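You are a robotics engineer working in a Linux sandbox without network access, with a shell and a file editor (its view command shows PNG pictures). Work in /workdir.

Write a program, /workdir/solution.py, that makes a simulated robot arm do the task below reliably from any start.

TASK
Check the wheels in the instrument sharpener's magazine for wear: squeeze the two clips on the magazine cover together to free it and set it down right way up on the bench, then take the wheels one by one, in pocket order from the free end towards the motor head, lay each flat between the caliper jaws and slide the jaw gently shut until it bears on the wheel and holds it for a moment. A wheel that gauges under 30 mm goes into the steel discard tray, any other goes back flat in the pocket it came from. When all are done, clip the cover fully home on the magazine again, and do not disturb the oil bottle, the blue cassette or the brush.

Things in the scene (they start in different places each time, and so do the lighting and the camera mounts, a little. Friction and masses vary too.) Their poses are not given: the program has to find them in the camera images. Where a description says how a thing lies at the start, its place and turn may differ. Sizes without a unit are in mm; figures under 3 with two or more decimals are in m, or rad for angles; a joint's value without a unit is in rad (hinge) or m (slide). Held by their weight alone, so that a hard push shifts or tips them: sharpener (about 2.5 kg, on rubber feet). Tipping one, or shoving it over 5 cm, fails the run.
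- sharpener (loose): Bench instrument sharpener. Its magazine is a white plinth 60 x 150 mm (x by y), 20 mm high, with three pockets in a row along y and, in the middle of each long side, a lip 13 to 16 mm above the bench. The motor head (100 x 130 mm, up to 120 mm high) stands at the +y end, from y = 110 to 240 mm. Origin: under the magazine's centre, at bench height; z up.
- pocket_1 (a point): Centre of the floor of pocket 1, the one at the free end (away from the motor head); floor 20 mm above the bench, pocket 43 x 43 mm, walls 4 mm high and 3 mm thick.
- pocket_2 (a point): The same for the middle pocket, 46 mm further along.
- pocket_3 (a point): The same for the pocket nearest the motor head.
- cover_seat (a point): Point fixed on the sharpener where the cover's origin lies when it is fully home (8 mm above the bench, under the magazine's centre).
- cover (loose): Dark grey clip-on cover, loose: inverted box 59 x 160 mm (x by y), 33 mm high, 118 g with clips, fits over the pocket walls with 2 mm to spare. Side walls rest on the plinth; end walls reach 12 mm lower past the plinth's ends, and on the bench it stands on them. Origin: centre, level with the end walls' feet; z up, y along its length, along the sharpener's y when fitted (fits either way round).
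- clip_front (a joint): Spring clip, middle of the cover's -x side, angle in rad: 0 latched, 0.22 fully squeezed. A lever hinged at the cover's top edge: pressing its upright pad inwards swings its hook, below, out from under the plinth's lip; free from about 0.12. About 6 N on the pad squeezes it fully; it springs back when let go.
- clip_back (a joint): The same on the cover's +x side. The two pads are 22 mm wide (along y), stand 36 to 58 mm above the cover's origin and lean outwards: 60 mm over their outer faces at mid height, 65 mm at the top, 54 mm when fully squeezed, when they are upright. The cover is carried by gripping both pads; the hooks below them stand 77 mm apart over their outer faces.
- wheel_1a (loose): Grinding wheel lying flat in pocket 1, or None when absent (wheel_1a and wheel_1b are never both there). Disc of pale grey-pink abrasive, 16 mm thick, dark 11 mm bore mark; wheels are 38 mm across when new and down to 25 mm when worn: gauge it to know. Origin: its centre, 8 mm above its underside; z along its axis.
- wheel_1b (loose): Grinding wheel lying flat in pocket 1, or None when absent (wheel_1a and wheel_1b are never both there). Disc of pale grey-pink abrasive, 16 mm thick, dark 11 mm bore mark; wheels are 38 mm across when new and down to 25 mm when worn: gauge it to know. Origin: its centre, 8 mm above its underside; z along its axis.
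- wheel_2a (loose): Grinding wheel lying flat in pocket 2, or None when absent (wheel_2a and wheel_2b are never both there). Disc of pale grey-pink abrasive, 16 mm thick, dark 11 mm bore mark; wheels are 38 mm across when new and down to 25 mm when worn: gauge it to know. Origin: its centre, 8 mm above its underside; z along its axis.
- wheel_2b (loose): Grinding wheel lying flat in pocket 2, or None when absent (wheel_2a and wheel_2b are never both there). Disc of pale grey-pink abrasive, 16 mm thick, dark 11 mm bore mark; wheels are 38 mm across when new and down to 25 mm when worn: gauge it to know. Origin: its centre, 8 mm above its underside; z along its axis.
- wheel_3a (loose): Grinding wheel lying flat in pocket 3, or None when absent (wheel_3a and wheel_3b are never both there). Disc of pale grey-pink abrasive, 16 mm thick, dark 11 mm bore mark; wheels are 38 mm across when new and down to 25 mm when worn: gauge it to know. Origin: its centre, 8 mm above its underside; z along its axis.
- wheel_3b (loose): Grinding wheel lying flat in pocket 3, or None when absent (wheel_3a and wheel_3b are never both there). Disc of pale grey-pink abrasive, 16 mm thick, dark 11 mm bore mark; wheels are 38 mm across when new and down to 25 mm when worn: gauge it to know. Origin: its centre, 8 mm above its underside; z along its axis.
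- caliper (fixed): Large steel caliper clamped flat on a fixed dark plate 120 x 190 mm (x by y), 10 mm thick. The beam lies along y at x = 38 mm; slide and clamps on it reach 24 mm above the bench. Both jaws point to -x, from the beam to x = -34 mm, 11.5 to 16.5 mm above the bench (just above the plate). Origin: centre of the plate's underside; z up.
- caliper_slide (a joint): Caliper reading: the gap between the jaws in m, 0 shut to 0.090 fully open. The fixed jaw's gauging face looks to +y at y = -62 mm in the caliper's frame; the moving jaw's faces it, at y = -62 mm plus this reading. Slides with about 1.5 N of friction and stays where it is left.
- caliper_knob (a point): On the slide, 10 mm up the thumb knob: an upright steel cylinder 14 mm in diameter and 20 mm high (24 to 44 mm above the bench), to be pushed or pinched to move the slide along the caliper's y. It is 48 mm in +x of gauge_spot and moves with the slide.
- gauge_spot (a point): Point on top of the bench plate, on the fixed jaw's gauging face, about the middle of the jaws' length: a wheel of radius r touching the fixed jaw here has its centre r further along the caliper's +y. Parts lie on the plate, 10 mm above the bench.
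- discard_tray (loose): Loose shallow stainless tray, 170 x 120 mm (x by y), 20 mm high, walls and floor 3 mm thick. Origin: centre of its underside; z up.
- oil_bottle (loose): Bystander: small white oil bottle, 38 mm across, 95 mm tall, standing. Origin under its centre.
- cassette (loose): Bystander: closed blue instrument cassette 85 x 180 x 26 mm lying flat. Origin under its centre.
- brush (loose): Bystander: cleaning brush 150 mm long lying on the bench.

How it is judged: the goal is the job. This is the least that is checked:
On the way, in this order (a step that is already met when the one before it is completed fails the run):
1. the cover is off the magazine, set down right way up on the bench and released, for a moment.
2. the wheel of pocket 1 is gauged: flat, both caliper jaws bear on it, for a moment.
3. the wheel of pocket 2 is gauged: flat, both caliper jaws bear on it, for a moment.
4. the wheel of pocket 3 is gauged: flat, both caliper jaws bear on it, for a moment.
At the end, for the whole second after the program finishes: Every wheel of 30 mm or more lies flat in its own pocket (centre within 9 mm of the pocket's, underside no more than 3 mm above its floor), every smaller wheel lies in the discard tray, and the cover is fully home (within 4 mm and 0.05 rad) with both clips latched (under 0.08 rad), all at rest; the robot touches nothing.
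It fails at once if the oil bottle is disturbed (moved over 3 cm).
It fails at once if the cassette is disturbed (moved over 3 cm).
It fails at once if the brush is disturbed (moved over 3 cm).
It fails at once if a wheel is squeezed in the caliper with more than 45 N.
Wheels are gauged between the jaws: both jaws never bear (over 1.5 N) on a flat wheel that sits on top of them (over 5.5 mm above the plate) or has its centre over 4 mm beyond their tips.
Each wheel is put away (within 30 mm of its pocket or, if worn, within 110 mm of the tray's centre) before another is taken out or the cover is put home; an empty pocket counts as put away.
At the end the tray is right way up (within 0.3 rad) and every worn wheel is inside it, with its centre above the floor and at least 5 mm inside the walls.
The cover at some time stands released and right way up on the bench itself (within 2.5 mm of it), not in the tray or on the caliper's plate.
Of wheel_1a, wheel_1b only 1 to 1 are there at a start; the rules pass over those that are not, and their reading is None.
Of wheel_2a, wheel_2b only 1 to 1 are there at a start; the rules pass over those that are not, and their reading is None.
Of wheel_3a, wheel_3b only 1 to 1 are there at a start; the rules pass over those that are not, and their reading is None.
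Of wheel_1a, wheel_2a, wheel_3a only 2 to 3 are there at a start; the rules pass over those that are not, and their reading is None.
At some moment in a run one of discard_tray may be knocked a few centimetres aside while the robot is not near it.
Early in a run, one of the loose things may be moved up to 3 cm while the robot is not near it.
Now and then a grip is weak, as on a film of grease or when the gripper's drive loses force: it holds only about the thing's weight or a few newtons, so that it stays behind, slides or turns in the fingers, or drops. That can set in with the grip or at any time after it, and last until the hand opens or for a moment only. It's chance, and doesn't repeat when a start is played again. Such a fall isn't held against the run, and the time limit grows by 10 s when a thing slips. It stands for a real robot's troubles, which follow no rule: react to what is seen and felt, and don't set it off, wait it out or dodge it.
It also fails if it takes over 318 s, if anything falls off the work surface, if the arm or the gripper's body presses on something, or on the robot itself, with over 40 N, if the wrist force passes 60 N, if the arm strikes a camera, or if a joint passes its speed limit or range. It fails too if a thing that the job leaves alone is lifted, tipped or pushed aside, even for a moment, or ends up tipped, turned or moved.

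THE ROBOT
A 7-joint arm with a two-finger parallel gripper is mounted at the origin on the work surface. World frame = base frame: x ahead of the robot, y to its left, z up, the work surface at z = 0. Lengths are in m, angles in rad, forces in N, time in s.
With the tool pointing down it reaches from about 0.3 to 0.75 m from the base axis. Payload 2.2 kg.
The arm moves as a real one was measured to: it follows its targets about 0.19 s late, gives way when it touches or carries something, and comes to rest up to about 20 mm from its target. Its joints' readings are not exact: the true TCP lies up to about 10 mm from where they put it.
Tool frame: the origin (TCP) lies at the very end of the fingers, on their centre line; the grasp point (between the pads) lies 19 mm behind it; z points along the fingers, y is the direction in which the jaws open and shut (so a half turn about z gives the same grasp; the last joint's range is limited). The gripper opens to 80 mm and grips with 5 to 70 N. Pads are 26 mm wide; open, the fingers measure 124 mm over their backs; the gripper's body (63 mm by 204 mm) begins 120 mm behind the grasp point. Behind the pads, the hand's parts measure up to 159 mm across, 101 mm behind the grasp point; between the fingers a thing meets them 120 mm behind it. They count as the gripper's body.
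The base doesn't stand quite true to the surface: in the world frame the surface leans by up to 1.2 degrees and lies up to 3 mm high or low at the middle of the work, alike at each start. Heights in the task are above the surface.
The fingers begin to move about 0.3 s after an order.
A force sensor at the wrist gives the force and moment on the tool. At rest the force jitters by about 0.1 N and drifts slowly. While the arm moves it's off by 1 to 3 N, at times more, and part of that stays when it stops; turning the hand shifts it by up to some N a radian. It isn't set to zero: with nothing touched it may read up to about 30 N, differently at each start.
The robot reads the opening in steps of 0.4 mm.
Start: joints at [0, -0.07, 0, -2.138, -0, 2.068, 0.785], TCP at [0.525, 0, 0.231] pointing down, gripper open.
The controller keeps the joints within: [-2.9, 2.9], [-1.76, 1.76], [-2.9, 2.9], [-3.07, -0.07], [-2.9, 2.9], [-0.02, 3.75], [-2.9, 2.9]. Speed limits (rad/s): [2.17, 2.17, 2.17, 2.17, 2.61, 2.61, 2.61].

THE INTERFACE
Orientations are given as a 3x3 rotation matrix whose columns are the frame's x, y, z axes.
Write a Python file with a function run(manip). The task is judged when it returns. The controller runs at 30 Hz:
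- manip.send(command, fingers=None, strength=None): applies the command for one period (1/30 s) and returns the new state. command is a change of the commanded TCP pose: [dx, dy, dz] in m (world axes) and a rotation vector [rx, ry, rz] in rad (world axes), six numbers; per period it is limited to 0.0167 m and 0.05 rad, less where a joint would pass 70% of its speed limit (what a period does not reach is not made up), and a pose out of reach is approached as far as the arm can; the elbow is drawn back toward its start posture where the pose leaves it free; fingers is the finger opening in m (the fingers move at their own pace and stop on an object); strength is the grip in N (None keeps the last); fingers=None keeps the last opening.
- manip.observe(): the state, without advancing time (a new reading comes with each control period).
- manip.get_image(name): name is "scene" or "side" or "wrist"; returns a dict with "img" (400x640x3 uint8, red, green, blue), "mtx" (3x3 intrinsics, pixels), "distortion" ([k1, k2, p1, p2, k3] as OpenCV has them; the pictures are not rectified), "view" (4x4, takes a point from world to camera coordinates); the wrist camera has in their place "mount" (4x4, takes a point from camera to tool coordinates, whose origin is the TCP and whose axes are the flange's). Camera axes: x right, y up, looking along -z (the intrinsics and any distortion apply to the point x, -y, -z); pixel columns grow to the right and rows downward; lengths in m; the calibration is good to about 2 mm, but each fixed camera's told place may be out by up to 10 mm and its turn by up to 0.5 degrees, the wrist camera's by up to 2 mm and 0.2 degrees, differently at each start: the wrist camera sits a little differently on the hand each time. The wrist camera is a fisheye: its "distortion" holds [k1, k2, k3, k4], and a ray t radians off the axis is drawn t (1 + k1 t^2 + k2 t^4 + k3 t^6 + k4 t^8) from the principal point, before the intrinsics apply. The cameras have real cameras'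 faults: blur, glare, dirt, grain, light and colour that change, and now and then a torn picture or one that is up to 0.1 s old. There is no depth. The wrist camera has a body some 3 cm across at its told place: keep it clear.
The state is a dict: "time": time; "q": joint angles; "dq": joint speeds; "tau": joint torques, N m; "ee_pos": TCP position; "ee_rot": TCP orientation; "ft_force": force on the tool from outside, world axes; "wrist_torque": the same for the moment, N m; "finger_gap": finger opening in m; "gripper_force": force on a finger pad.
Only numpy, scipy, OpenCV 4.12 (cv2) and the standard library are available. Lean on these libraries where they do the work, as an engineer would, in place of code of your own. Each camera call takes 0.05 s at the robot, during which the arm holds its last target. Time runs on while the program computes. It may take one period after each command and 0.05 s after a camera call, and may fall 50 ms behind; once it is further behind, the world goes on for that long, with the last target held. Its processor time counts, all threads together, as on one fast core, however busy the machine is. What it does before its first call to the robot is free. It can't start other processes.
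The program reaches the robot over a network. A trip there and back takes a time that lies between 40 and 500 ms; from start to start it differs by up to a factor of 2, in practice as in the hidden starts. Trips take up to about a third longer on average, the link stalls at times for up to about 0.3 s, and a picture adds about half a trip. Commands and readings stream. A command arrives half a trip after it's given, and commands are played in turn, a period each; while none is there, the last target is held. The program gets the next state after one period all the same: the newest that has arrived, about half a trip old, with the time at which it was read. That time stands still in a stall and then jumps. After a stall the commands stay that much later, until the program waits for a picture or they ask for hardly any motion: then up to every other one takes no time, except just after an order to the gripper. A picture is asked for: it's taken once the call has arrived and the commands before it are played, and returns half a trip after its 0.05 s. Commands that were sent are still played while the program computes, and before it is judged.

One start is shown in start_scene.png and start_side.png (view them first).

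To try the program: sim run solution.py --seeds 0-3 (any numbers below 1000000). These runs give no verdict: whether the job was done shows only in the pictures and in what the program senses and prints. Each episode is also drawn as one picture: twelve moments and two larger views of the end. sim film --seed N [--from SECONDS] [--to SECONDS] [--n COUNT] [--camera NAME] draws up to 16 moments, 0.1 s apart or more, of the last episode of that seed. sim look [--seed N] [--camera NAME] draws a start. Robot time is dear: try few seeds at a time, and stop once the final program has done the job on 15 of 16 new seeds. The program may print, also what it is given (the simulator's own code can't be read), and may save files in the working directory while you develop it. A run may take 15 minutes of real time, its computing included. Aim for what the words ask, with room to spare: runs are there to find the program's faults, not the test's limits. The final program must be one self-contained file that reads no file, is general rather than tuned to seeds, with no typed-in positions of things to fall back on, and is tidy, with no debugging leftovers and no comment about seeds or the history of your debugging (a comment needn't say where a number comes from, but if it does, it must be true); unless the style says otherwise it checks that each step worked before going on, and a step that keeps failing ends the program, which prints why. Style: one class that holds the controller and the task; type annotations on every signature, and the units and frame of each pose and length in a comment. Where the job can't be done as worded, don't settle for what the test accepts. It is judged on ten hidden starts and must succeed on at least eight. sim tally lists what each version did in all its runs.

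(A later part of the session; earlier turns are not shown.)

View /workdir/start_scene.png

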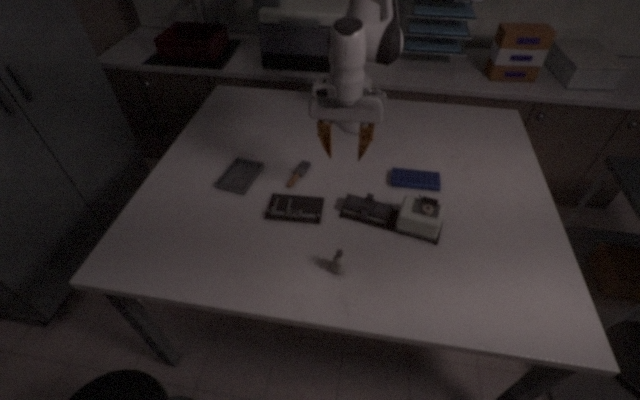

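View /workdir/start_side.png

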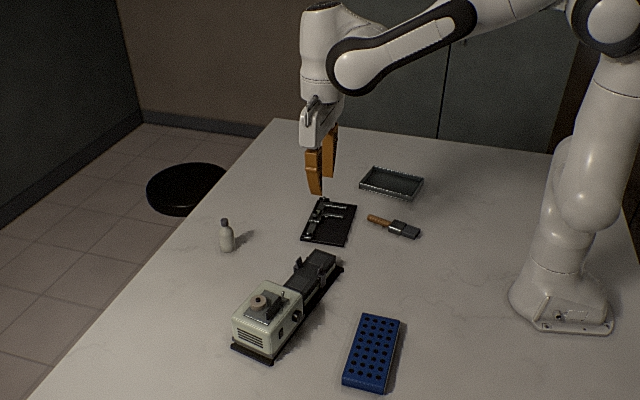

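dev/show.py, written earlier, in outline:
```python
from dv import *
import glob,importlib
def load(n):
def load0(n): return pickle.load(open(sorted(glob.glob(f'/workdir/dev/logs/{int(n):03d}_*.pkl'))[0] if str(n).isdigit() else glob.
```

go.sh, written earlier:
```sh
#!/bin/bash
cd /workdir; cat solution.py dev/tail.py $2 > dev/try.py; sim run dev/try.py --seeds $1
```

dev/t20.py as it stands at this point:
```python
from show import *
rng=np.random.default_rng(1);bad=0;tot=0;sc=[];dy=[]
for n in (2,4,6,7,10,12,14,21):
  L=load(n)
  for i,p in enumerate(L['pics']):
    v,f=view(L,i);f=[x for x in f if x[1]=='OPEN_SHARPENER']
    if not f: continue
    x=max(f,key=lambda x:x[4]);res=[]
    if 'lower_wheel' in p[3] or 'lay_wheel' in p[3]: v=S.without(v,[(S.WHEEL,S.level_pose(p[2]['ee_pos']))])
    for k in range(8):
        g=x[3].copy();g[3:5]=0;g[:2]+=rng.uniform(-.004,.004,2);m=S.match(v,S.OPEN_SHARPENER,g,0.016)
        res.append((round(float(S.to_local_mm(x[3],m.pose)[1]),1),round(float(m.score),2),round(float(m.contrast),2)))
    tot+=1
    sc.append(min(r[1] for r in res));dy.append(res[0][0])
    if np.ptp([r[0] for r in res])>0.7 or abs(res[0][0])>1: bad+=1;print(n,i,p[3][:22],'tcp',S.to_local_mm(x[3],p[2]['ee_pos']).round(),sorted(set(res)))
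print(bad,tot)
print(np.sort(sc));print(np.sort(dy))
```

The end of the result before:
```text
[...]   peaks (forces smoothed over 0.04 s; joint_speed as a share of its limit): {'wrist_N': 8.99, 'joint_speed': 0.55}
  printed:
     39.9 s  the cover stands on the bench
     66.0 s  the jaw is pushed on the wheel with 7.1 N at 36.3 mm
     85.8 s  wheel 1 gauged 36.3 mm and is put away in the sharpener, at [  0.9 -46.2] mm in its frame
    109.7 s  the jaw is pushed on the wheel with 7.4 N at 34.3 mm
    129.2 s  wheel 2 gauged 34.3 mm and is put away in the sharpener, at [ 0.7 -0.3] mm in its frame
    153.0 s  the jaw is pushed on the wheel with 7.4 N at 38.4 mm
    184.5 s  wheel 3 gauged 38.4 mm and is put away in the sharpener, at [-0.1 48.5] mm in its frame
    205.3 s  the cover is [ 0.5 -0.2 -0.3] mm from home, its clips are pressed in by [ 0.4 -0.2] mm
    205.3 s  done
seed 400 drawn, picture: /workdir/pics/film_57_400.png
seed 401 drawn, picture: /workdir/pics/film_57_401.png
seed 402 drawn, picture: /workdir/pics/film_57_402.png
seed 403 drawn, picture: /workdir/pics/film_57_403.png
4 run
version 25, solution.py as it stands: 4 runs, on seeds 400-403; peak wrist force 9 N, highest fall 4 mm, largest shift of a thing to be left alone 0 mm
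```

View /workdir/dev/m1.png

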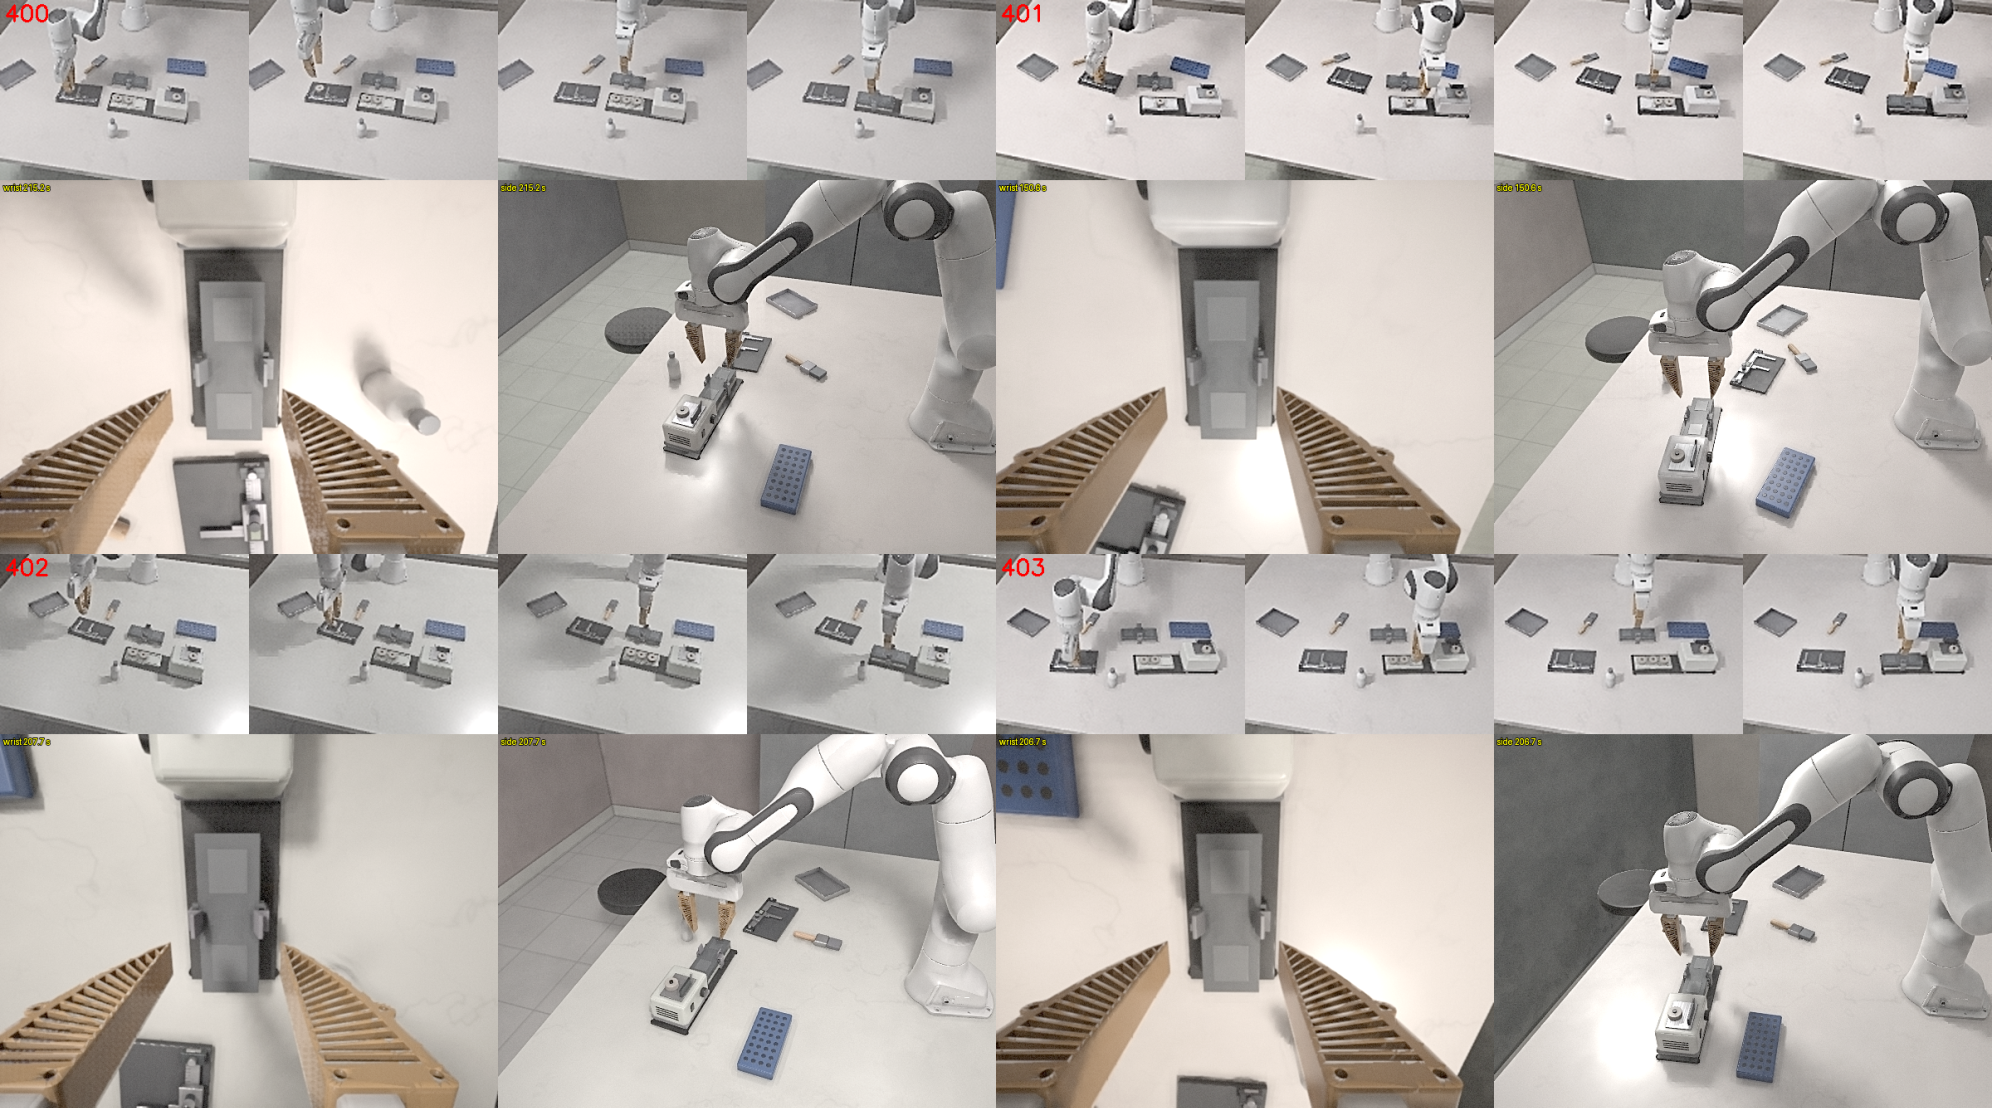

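```bash
cd /workdir; for a in "403 170.5 172.5" "403 182.5 184.5" "400 190.4 192.4" "402 75.2 76.2"; do set -- $a; sim film --seed $1 --from $2 --to $3 --n 2 --camera wrist >/dev/null; cp $(ls -t pics/part_*_$1.png | head -1) dev/q_$1_$2.png; done; python3 -c "
import cv2,numpy as np,glob
ims=[cv2.imread(f) for f in sorted(glob.glob('dev/q_*.png'))];print([i.shape for i in ims])
t=[]
for a in ims:
  w=a.shape[1]//2
  for c in (0,1):
    b=a[:, c*w:(c+1)*w]; x=cv2.resize(b[130:370,170:370],None,fx=2.4,fy=2.4,interpolation=cv2.INTER_CUBIC); x[:20,:120]=b[:20,:120]; t.append(x)
cv2.imwrite('dev/m2.png',np.vstack([np.hstack(t[:4]),np.hstack(t[4:])]))"
```

View /workdir/dev/m2.png

```text
[(450, 1200, 3), (450, 1200, 3), (450, 1200, 3), (450, 1200, 3)]
```

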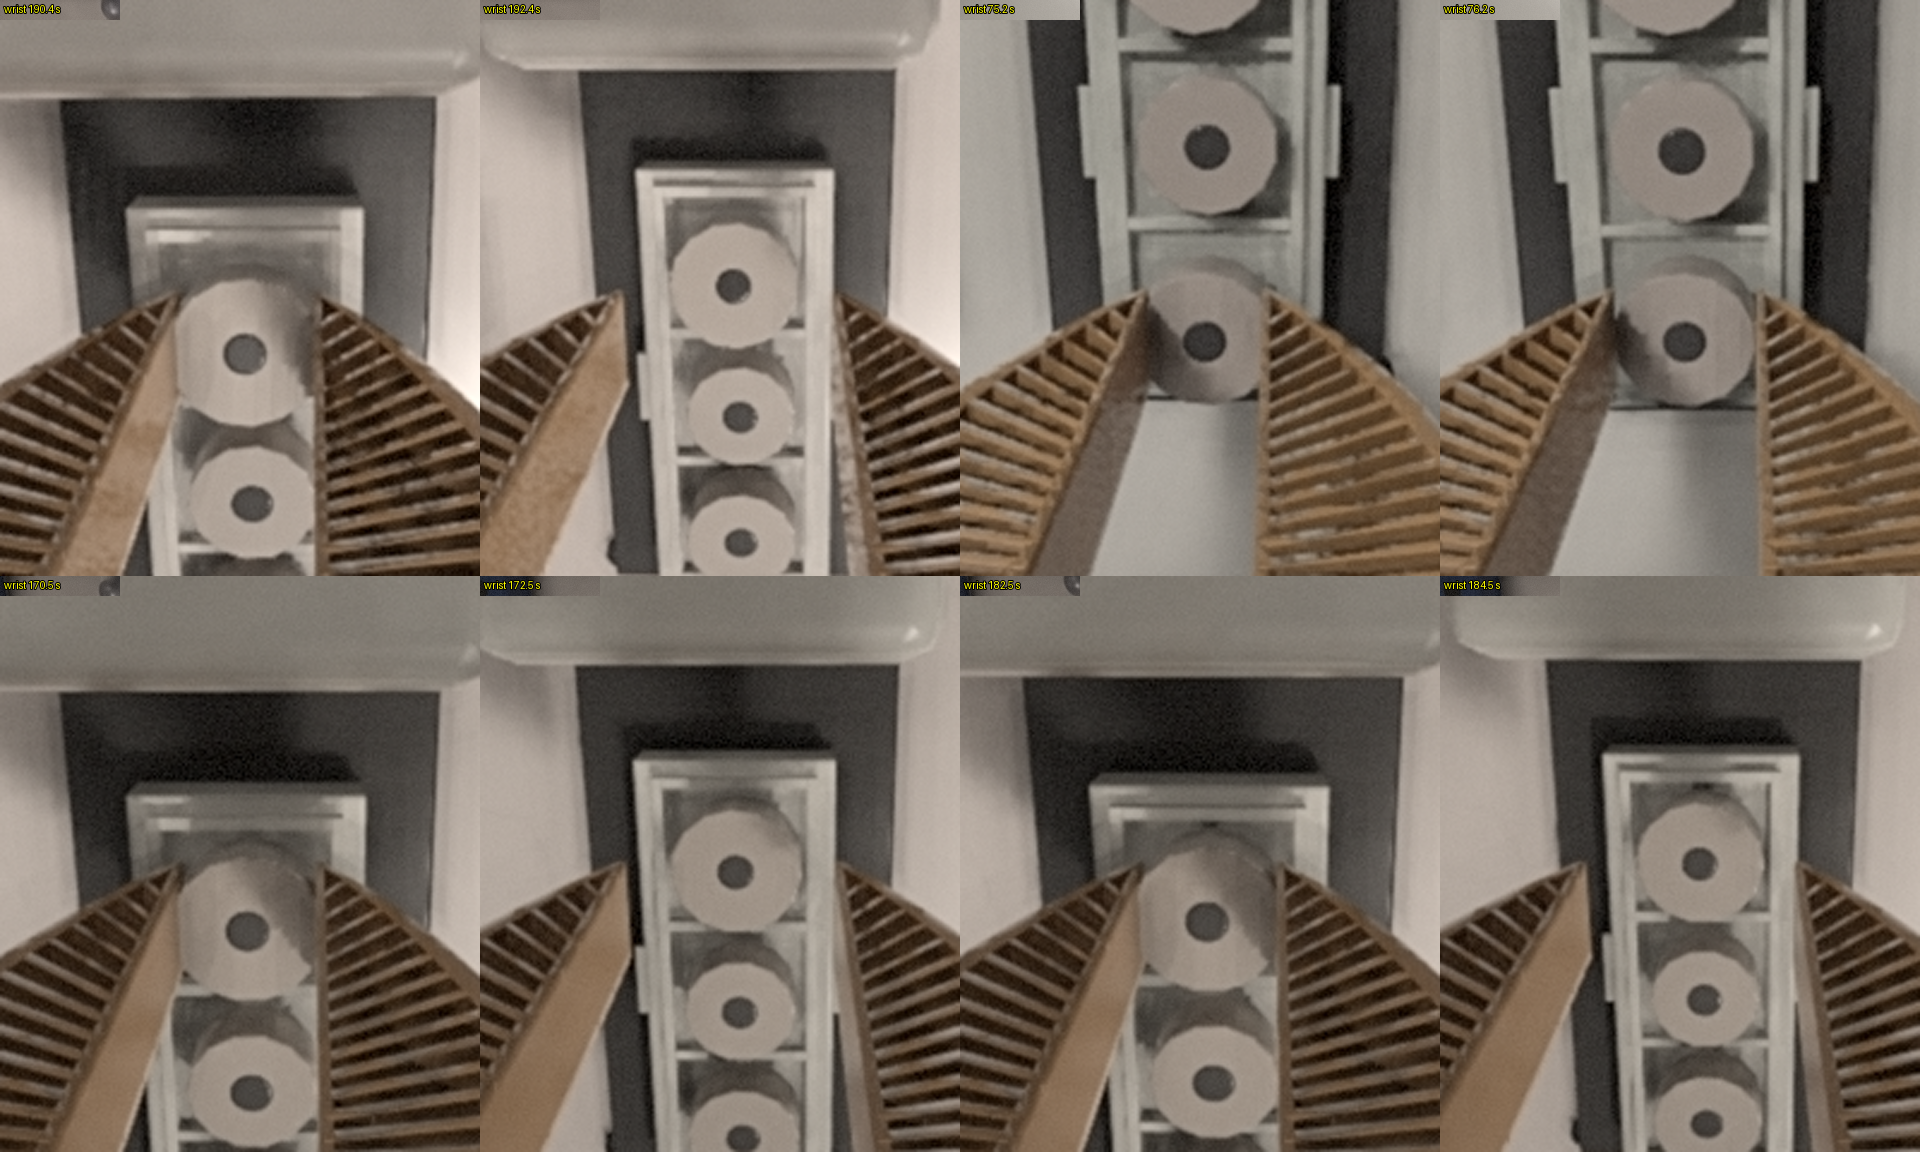

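```bash
cd /workdir; rm dev/q_*.png; cat > dev/w3.py <<'E'

def _cw(self, n):
    if n != 3: return
    pocket = POCKETS[2]; self.other_wheels.remove(pocket)
    self.wheel = level_pose(self.position_of(pocket), 0, NEW_RADIUS); self.wheel_place = pocket
    for _ in range(3):
        self.find_wheel(); print('at', to_local_mm(self.poses['sharpener'], self.wheel))
        self.pick_wheel(0); self.rise(self.tcp()[2] + 0.05); self.lay_wheel([pocket])
    self.find_wheel(); print('at', to_local_mm(self.poses['sharpener'], self.wheel))
WheelCheck.check_wheel = _cw
WheelCheck.put_cover_on = lambda self: None; WheelCheck.open_jaw = lambda self: None
E
dev/go.sh 403 dev/w3.py; cd dev; cat t20.py; python3 - <<'E'
from show import *
L=load0(27)
for i,p in enumerate(L['pics']):
    c=[x for x in L['fits'] if x[0]==i and x[1]=='OPEN_SHARPENER']
    if c: print(i,p[3][:40],round(p[2]['ee_pos'][2],3),[(round(x[3][1]*1e3,1),round(x[3][2]*1e3,1),round(x[4],2),round(x[6],3)) for x in sorted(c,key=lambda x:-x[6]-.2*x[4])].__repr__().replace('np.float64',''))
E
```

```text
seed 403: ran (73.97 s, 2.52 s of it while the program computed)
  peaks (forces smoothed over 0.04 s; joint_speed as a share of its limit): {'wrist_N': 4.23, 'joint_speed': 0.55}
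  printed:
      9.8 s  caliper at [ 0.655 -0.186] m, turned 0.08 rad
      9.8 s  sharpener at [0.62  0.144] m, turned 0.19 rad
      9.8 s  cassette at [0.4  0.29] m, turned -1.46 rad
      9.8 s  tray at [ 0.399 -0.461] m, turned 1.15 rad
     32.3 s  the cover stands on the bench
    at [-0.662 47.211 28.   ]
    at [ 0.226 48.833 28.   ]
    at [ 0.37  45.103 28.   ]
    at [ 0.326 48.674 28.   ]
     72.1 s  done
    log dev/logs/027_9605.pkl
seed 403 drawn, picture: /workdir/pics/film_58_403.png
1 run
from show import *
rng=np.random.default_rng(1);bad=0;tot=0;sc=[];dy=[]
for n in (2,4,6,7,10,12,14,21):
  L=load(n)
  for i,p in enumerate(L['pics']):
    v,f=view(L,i);f=[x for x in f if x[1]=='OPEN_SHARPENER']
    if not f: continue
    x=max(f,key=lambda x:x[4]);res=[]
    if 'lower_wheel' in p[3] or 'lay_wheel' in p[3]: v=S.without(v,[(S.WHEEL,S.level_pose(p[2]['ee_pos']))])
    for k in range(8):
        g=x[3].copy();g[3:5]=0;g[:2]+=rng.uniform(-.004,.004,2);m=S.match(v,S.OPEN_SHARPENER,g,0.016)
        res.append((round(float(S.to_local_mm(x[3],m.pose)[1]),1),round(float(m.score),2),round(float(m.contrast),2)))
    tot+=1
    sc.append(min(r[1] for r in res));dy.append(res[0][0])
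    if np.ptp([r[0] for r in res])>0.7 or abs(res[0][0])>1: bad+=1;print(n,i,p[3][:22],'tcp',S.to_local_mm(x[3],p[2]['ee_pos']).round(),sorted(set(res)))
print(bad,tot)
print(np.sort(sc));print(np.sort(dy))
15 locate<look_at_place<take_stock<do_job 0.073 [((163.3), (1.4), (0.98), (0.832)), ((163.3), (1.4), (0.98), (0.832)), ((163.3), (1.4), (0.98), (0.832)), ((163.3), (1.4), (0.98), (0.832)), ((159.1), (1.5), (0.62), (0.67))]
16 locate<look_at_place<find_wheel<_cw 0.074 [((163.3), (2.0), (0.76), (0.765)), ((163.3), (2.0), (0.76), (0.764)), ((163.3), (2.0), (0.76), (0.764)), ((160.2), (2.1), (0.83), (0.731)), ((160.2), (2.1), (0.8), (0.727))]
17 locate<look_at_place<lower_wheel<lay_whe 0.074 [((163.2), (2.1), (0.8), (0.777)), ((163.2), (2.1), (0.8), (0.777)), ((163.2), (2.1), (0.8), (0.777)), ((163.2), (2.1), (0.8), (0.777)), ((160.2), (2.2), (0.83), (0.73))]
18 locate<lower_wheel<lay_wheel<_cw 0.042 [((163.5), (1.9), (0.94), (0.794)), ((163.5), (1.9), (0.94), (0.794)), ((163.5), (1.9), (0.94), (0.794)), ((163.5), (1.9), (0.94), (0.794)), ((160.2), (1.9), (0.93), (0.768))]
19 locate<look_at_place<find_wheel<_cw 0.075 [((160.1), (1.8), (0.83), (0.736)), ((160.1), (1.8), (0.83), (0.736)), ((160.1), (1.8), (0.83), (0.736)), ((160.1), (1.8), (0.83), (0.736)), ((163.0), (1.6), (0.68), (0.753))]
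20 locate<look_at_place<lower_wheel<lay_whe 0.074 [((160.4), (2.3), (0.92), (0.759)), ((160.4), (2.3), (0.92), (0.759)), ((160.4), (2.3), (0.92), (0.759)), ((163.3), (2.0), (0.81), (0.777)), ((163.3), (2.0), (0.81), (0.777))]
21 locate<lower_wheel<lay_wheel<_cw 0.042 [((163.5), (2.0), (0.94), (0.79)), ((163.5), (2.0), (0.94), (0.79)), ((163.5), (1.9), (0.94), (0.79)), ((160.5), (1.9), (0.93), (0.779)), ((160.5), (1.9), (0.93), (0.779))]
22 locate<look_at_place<find_wheel<_cw 0.074 [((163.1), (1.7), (0.77), (0.767)), ((160.1), (1.8), (0.85), (0.737)), ((160.1), (1.8), (0.85), (0.737)), ((160.1), (1.8), (0.85), (0.737)), ((160.1), (1.8), (0.85), (0.737))]
23 locate<look_at_place<lower_wheel<lay_whe 0.074 [((160.2), (2.2), (0.92), (0.767)), ((163.2), (2.0), (0.81), (0.777)), ((163.2), (2.0), (0.81), (0.777)), ((163.2), (2.0), (0.81), (0.777)), ((163.2), (2.0), (0.81), (0.777))]
24 locate<lower_wheel<lay_wheel<_cw 0.042 [((163.4), (1.9), (0.94), (0.801)), ((163.4), (1.9), (0.94), (0.801)), ((163.4), (1.9), (0.94), (0.801)), ((163.4), (1.9), (0.94), (0.8)), ((163.4), (1.9), (0.94), (0.8))]
25 locate<look_at_place<find_wheel<_cw 0.074 [((160.2), (1.9), (0.86), (0.745)), ((163.1), (1.7), (0.68), (0.75)), ((163.1), (1.7), (0.68), (0.75)), ((163.1), (1.7), (0.68), (0.75)), ((163.1), (1.7), (0.68), (0.75))]
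```

```bash
cd /workdir/dev; python3 - <<'E'
from show import *
L=load(27);ims=[]
for i in (19,20,21):
    v,f=view(L,i);c=[x for x in f if x[1]=='OPEN_SHARPENER']
    for x in (max(c,key=lambda x:x[3][1]),min(c,key=lambda x:x[3][1])):
        u=S.project(v.camera,S.to_world(x[3],(0,25,20)));px,py=(u*2.5).astype(int)
        a=overlay(S,v,[(S.OPEN_SHARPENER,x[3])],crop=False,k=2.5) if 0 else overlay(S,v,[(S.OPEN_SHARPENER,x[3])],crop=False,k=2)
        px,py=(u*2).astype(int);ims.append(cv2.resize(a[250:1100,px-200:px+200],None,fx=0.83,fy=1.2))
cv2.imwrite('m1.png',np.hstack(ims))
E
```

View /workdir/dev/m1.png

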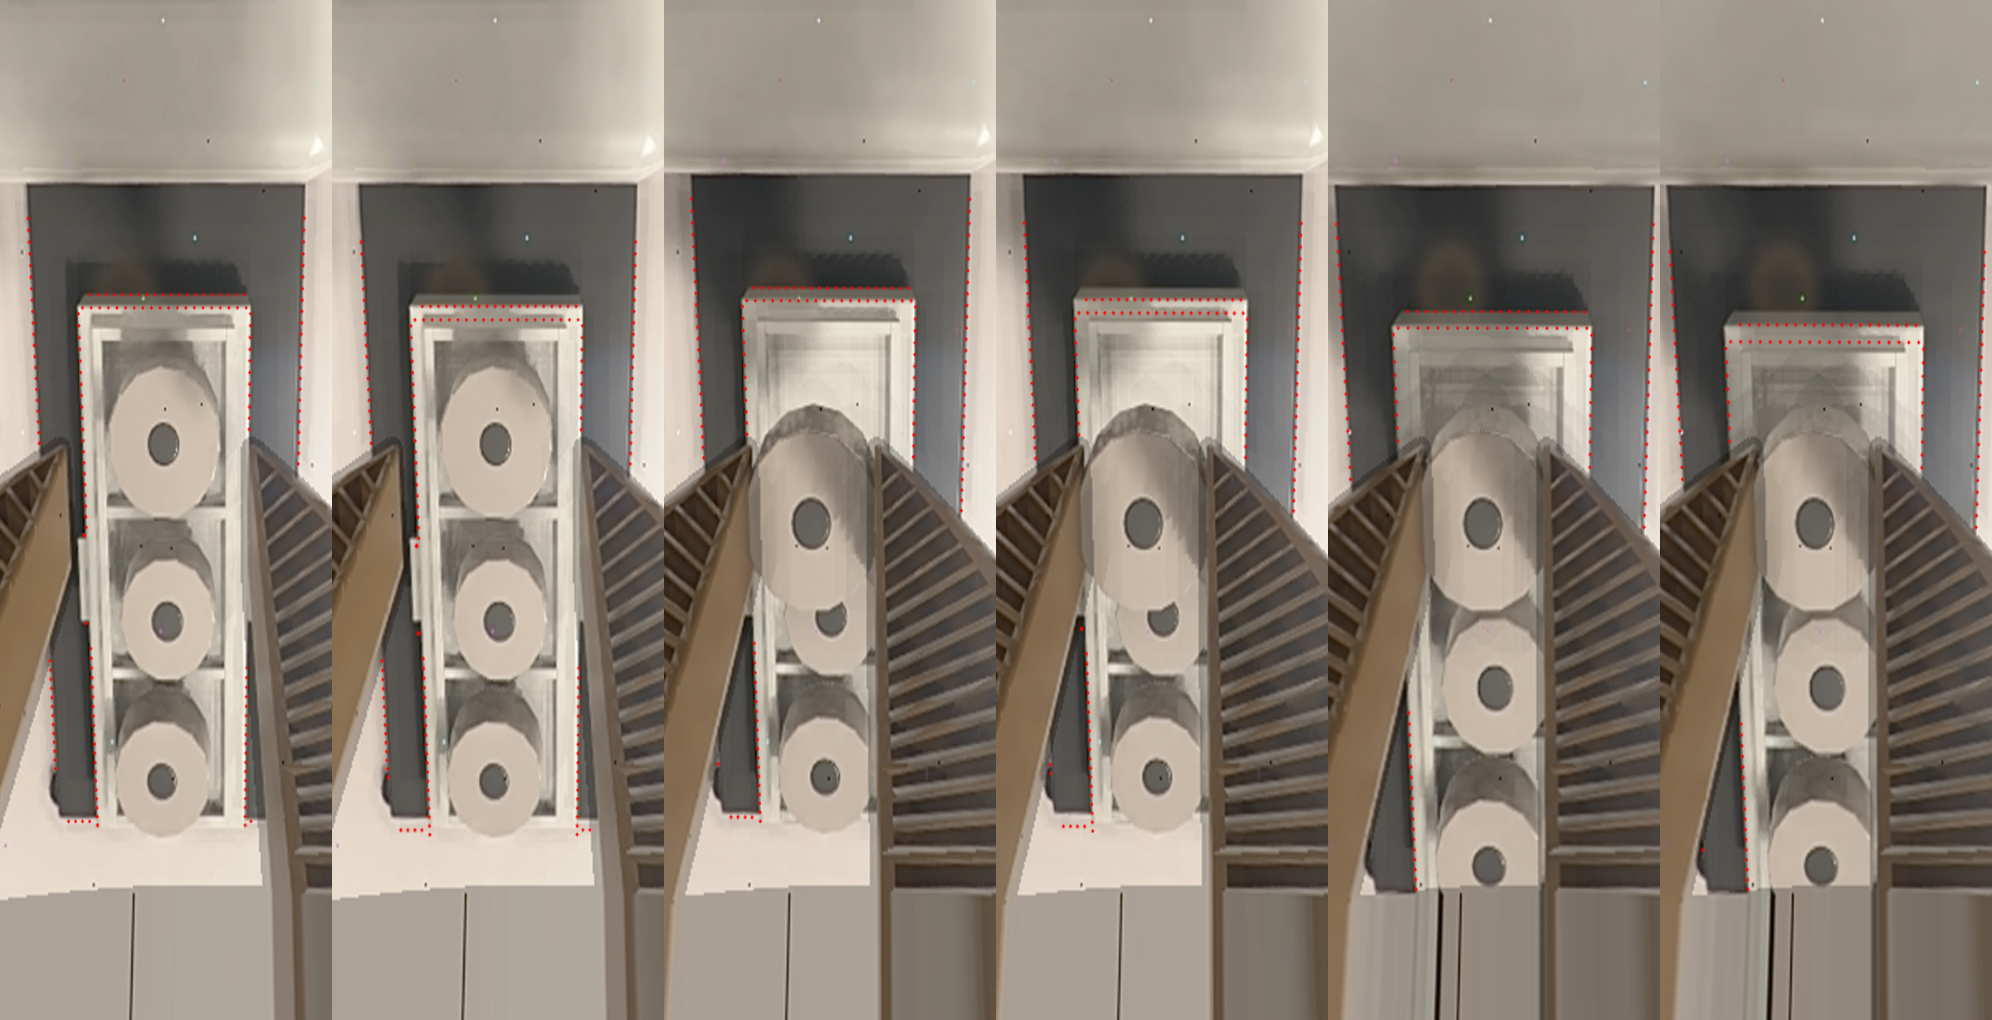

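```bash
cd /workdir/dev; cat > t24.py <<'E'
from show import *
import os
if not os.path.exists('openviews.pkl'):
  out=[]
  for n in (2,4,5,6,7,8,9,10,11,12,14,15,16,21,25,27):
    L=load(n);first=None
    for i,p in enumerate(L['pics']):
      f=[x for x in L['fits'] if x[0]==i and x[1]=='OPEN_SHARPENER']
      if not f: continue
      v,_=view(L,i);x=max(f,key=lambda x:x[4])
      if first is None: first=x[3]
      if 'lower_wheel' in p[3] or 'lay_wheel' in p[3]: v=S.without(v,[(S.WHEEL,S.level_pose(p[2]['ee_pos']))])
      out.append((n,i,tuple(v),x[3],first,p[2]['ee_pos']))
  pickle.dump(out,open('openviews.pkl','wb'))
D=[(n,i,S.View(*v),*r) for n,i,v,*r in pickle.load(open('openviews.pkl','rb'))]
if __name__=='__main__':
  for n,i,v,pose,first,tcp in D:
    g=S.level_pose(pose,pose[5]); g[:2]=first[:2]
    true=S.refine(v,S.OPEN_SHARPENER,g,S.LEVEL,2.5).pose
    cam=S.to_local_mm(true,v.camera[:3,3])
    ys=np.arange(100,116,.2);prof=[]
    for y in ys:
        px=S.project(v.camera,S.to_world(true,[(x,y,32) for x in range(-36,37,4)])).astype(np.float32)
        prof.append(np.log(cv2.remap(v.tone,px[None],None,cv2.INTER_LINEAR)).mean())
    d=np.gradient(prof);k=np.argmax(d)
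    print(n,i,'cam',cam.round(),'dy %.1f'%S.to_local_mm(first,true)[1],'edge %.1f %.2f'%(ys[k],d[k]))
E
python3 t24.py | sort -k6 -n -t' ' | awk '{print}' | head -150
```

```text
27 15 cam [ 17.  30. 256.] dy 0.0 edge 104.0 nan
12 15 cam [ 17.  31. 256.] dy -0.0 edge 104.4 nan
25 18 cam [ 18.  31. 258.] dy 1.4 edge 104.2 nan
10 13 cam [ 17.  32. 256.] dy -0.0 edge 106.6 nan
21 18 cam [ 17.  32. 256.] dy -0.1 edge 104.8 nan
4 16 cam [ 17.  32. 257.] dy -0.0 edge 106.8 nan
5 13 cam [ 17.  32. 256.] dy -0.0 edge 106.6 nan
6 14 cam [ 17.  32. 257.] dy -0.0 edge 106.0 nan
9 14 cam [ 17.  32. 257.] dy -0.0 edge 106.2 nan
12 17 cam [ 20.  33. 258.] dy -0.1 edge 106.4 nan
14 15 cam [ 17.  33. 257.] dy -0.0 edge 106.2 nan
14 17 cam [ 20.  33. 258.] dy 0.0 edge 106.4 nan
15 15 cam [ 17.  33. 257.] dy -0.0 edge 106.2 nan
15 17 cam [ 20.  33. 258.] dy -0.0 edge 106.4 nan
16 15 cam [ 17.  33. 257.] dy 0.0 edge 106.2 nan
16 17 cam [ 20.  33. 258.] dy -0.0 edge 106.4 nan
25 17 cam [ 18.  33. 255.] dy -0.0 edge 104.8 nan
7 13 cam [ 17.  33. 257.] dy -0.0 edge 107.4 nan
9 17 cam [ 17.  33. 257.] dy -0.9 edge 107.4 nan
10 14 cam [ 18.  34. 257.] dy -1.8 edge 108.8 nan
21 19 cam [ 17.  34. 258.] dy -0.5 edge 108.6 nan
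5 14 cam [ 17.  34. 257.] dy -0.0 edge 108.4 nan
7 20 cam [ 16.  34. 256.] dy -0.1 edge 107.2 nan
7 21 cam [ 18.  34. 224.] dy 0.7 edge 100.0 nan
7 22 cam [ 17.  34. 224.] dy 0.7 edge 100.0 nan
7 23 cam [ 18.  34. 257.] dy -0.2 edge 108.4 nan
9 18 cam [ 21.  34. 257.] dy 0.3 edge 107.6 nan
2 11 cam [ 17.  35. 256.] dy 0.0 edge 109.8 nan
2 30 cam [ 23.  76. 255.] dy 0.3 edge 105.6 0.10
2 31 cam [ 21.  77. 258.] dy -0.3 edge 109.2 0.12
2 23 cam [ 22.  78. 260.] dy -0.6 edge 105.6 0.08
7 25 cam [ 14.  78. 258.] dy -0.4 edge 107.4 0.10
10 15 cam [ 15.  79. 258.] dy -0.1 edge 109.2 0.11
21 31 cam [ 14.  79. 257.] dy -0.4 edge 107.0 0.10
6 28 cam [ 19.  79. 253.] dy 0.3 edge 106.6 0.11
6 44 cam [ 21.  79. 252.] dy 0.4 edge 106.8 0.11
7 34 cam [ 17.  79. 225.] dy 0.5 edge 109.2 0.13
10 22 cam [ 20.  80. 257.] dy -0.3 edge 109.0 0.10
10 24 cam [ 18.  80. 258.] dy -0.4 edge 109.2 0.12
12 31 cam [ 19.  80. 254.] dy -0.6 edge 106.8 0.10
14 30 cam [ 19.  80. 254.] dy -0.1 edge 106.8 0.11
21 60 cam [ 16.  80. 257.] dy -0.7 edge 107.2 0.11
21 62 cam [ 17.  80. 224.] dy 0.0 edge 107.2 0.13
21 63 cam [ 16.  80. 257.] dy -0.5 edge 107.4 0.11
4 26 cam [ 15.  80. 257.] dy -0.2 edge 109.0 0.09
4 34 cam [ 20.  80. 253.] dy -0.2 edge 108.6 0.09
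4 35 cam [ 18.  80. 257.] dy -0.3 edge 109.2 0.09
6 29 cam [ 22.  80. 258.] dy 0.0 edge 107.4 0.10
6 45 cam [ 18.  80. 224.] dy 0.5 edge 107.4 0.12
7 33 cam [ 20.  80. 256.] dy -0.3 edge 106.8 0.10
10 23 cam [ 19.  81. 221.] dy -0.1 edge 108.8 0.13
6 46 cam [ 18.  81. 257.] dy -0.0 edge 107.4 0.11
7 35 cam [ 18.  81. 258.] dy -0.5 edge 107.6 0.10
27 21 cam [ 18. 122. 221.] dy 0.5 edge 105.0 0.19
10 39 cam [ 19. 123. 220.] dy 0.1 edge 105.2 0.29
27 20 cam [ 18. 123. 252.] dy 0.1 edge 105.4 0.16
27 24 cam [ 18. 123. 221.] dy 0.4 edge 104.8 0.19
10 38 cam [ 19. 124. 257.] dy -1.4 edge 106.6 0.26
27 23 cam [ 19. 124. 252.] dy 0.1 edge 105.2 0.19
10 25 cam [ 16. 125. 259.] dy -0.8 edge 106.0 0.22
10 32 cam [ 19. 125. 256.] dy -0.9 edge 105.8 0.22
21 64 cam [ 17. 125. 259.] dy -1.3 edge 106.0 0.21
27 18 cam [ 19. 125. 220.] dy 0.5 edge 104.2 0.19
4 36 cam [ 18. 125. 257.] dy -0.7 edge 106.2 0.18
6 47 cam [ 20. 125. 257.] dy -0.3 edge 106.2 0.22
7 36 cam [ 17. 125. 256.] dy -0.3 edge 106.4 0.26
12 16 cam [ 19. 126. 254.] dy 0.2 edge 105.4 0.18
14 16 cam [ 19. 126. 257.] dy -0.4 edge 106.2 0.18
15 16 cam [ 20. 126. 257.] dy -0.4 edge 106.2 0.18
16 16 cam [ 20. 126. 258.] dy -0.5 edge 106.2 0.18
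2 32 cam [ 20. 126. 257.] dy -0.6 edge 106.6 0.17
21 71 cam [ 21. 126. 260.] dy -1.9 edge 106.2 0.11
21 72 cam [ 21. 126. 223.] dy -0.2 edge 104.6 0.21
25 19 cam [ 18. 126. 259.] dy -1.2 edge 105.2 0.25
27 17 cam [ 19. 126. 252.] dy 0.1 edge 104.6 0.16
27 19 cam [ 21. 126. 258.] dy -1.0 edge 105.8 0.16
27 22 cam [ 18. 126. 258.] dy -1.0 edge 105.8 0.15
27 25 cam [ 18. 126. 259.] dy -1.0 edge 105.6 0.15
4 43 cam [ 20. 126. 256.] dy -1.2 edge 106.4 0.19
4 44 cam [ 23. 126. 257.] dy -1.1 edge 106.4 0.18
6 48 cam [ 20. 126. 258.] dy -0.5 edge 106.2 0.19
10 40 cam [ 19. 127. 258.] dy -1.1 edge 105.8 0.23
21 73 cam [ 21. 127. 260.] dy -1.6 edge 105.8 0.17
27 16 cam [ 15. 127. 258.] dy -0.8 edge 105.0 0.13
/workdir/dev/t24.py:24: RuntimeWarning: divide by zero encountered in log
  prof.append(np.log(cv2.remap(v.tone,px[None],None,cv2.INTER_LINEAR)).mean())
numpy/lib/_function_base_impl.py:1305: RuntimeWarning: invalid value encountered in subtract
  out[tuple(slice1)] = (f[tuple(slice4)] - f[tuple(slice2)]) / (2. * ax_dx)
numpy/lib/_function_base_impl.py:1334: RuntimeWarning: invalid value encountered in scalar subtract
  out[tuple(slice1)] = (f[tuple(slice2)] - f[tuple(slice3)]) / dx_n
numpy/lib/_function_base_impl.py:1327: RuntimeWarning: invalid value encountered in scalar subtract
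  out[tuple(slice1)] = (f[tuple(slice2)] - f[tuple(slice3)]) / dx_0
```

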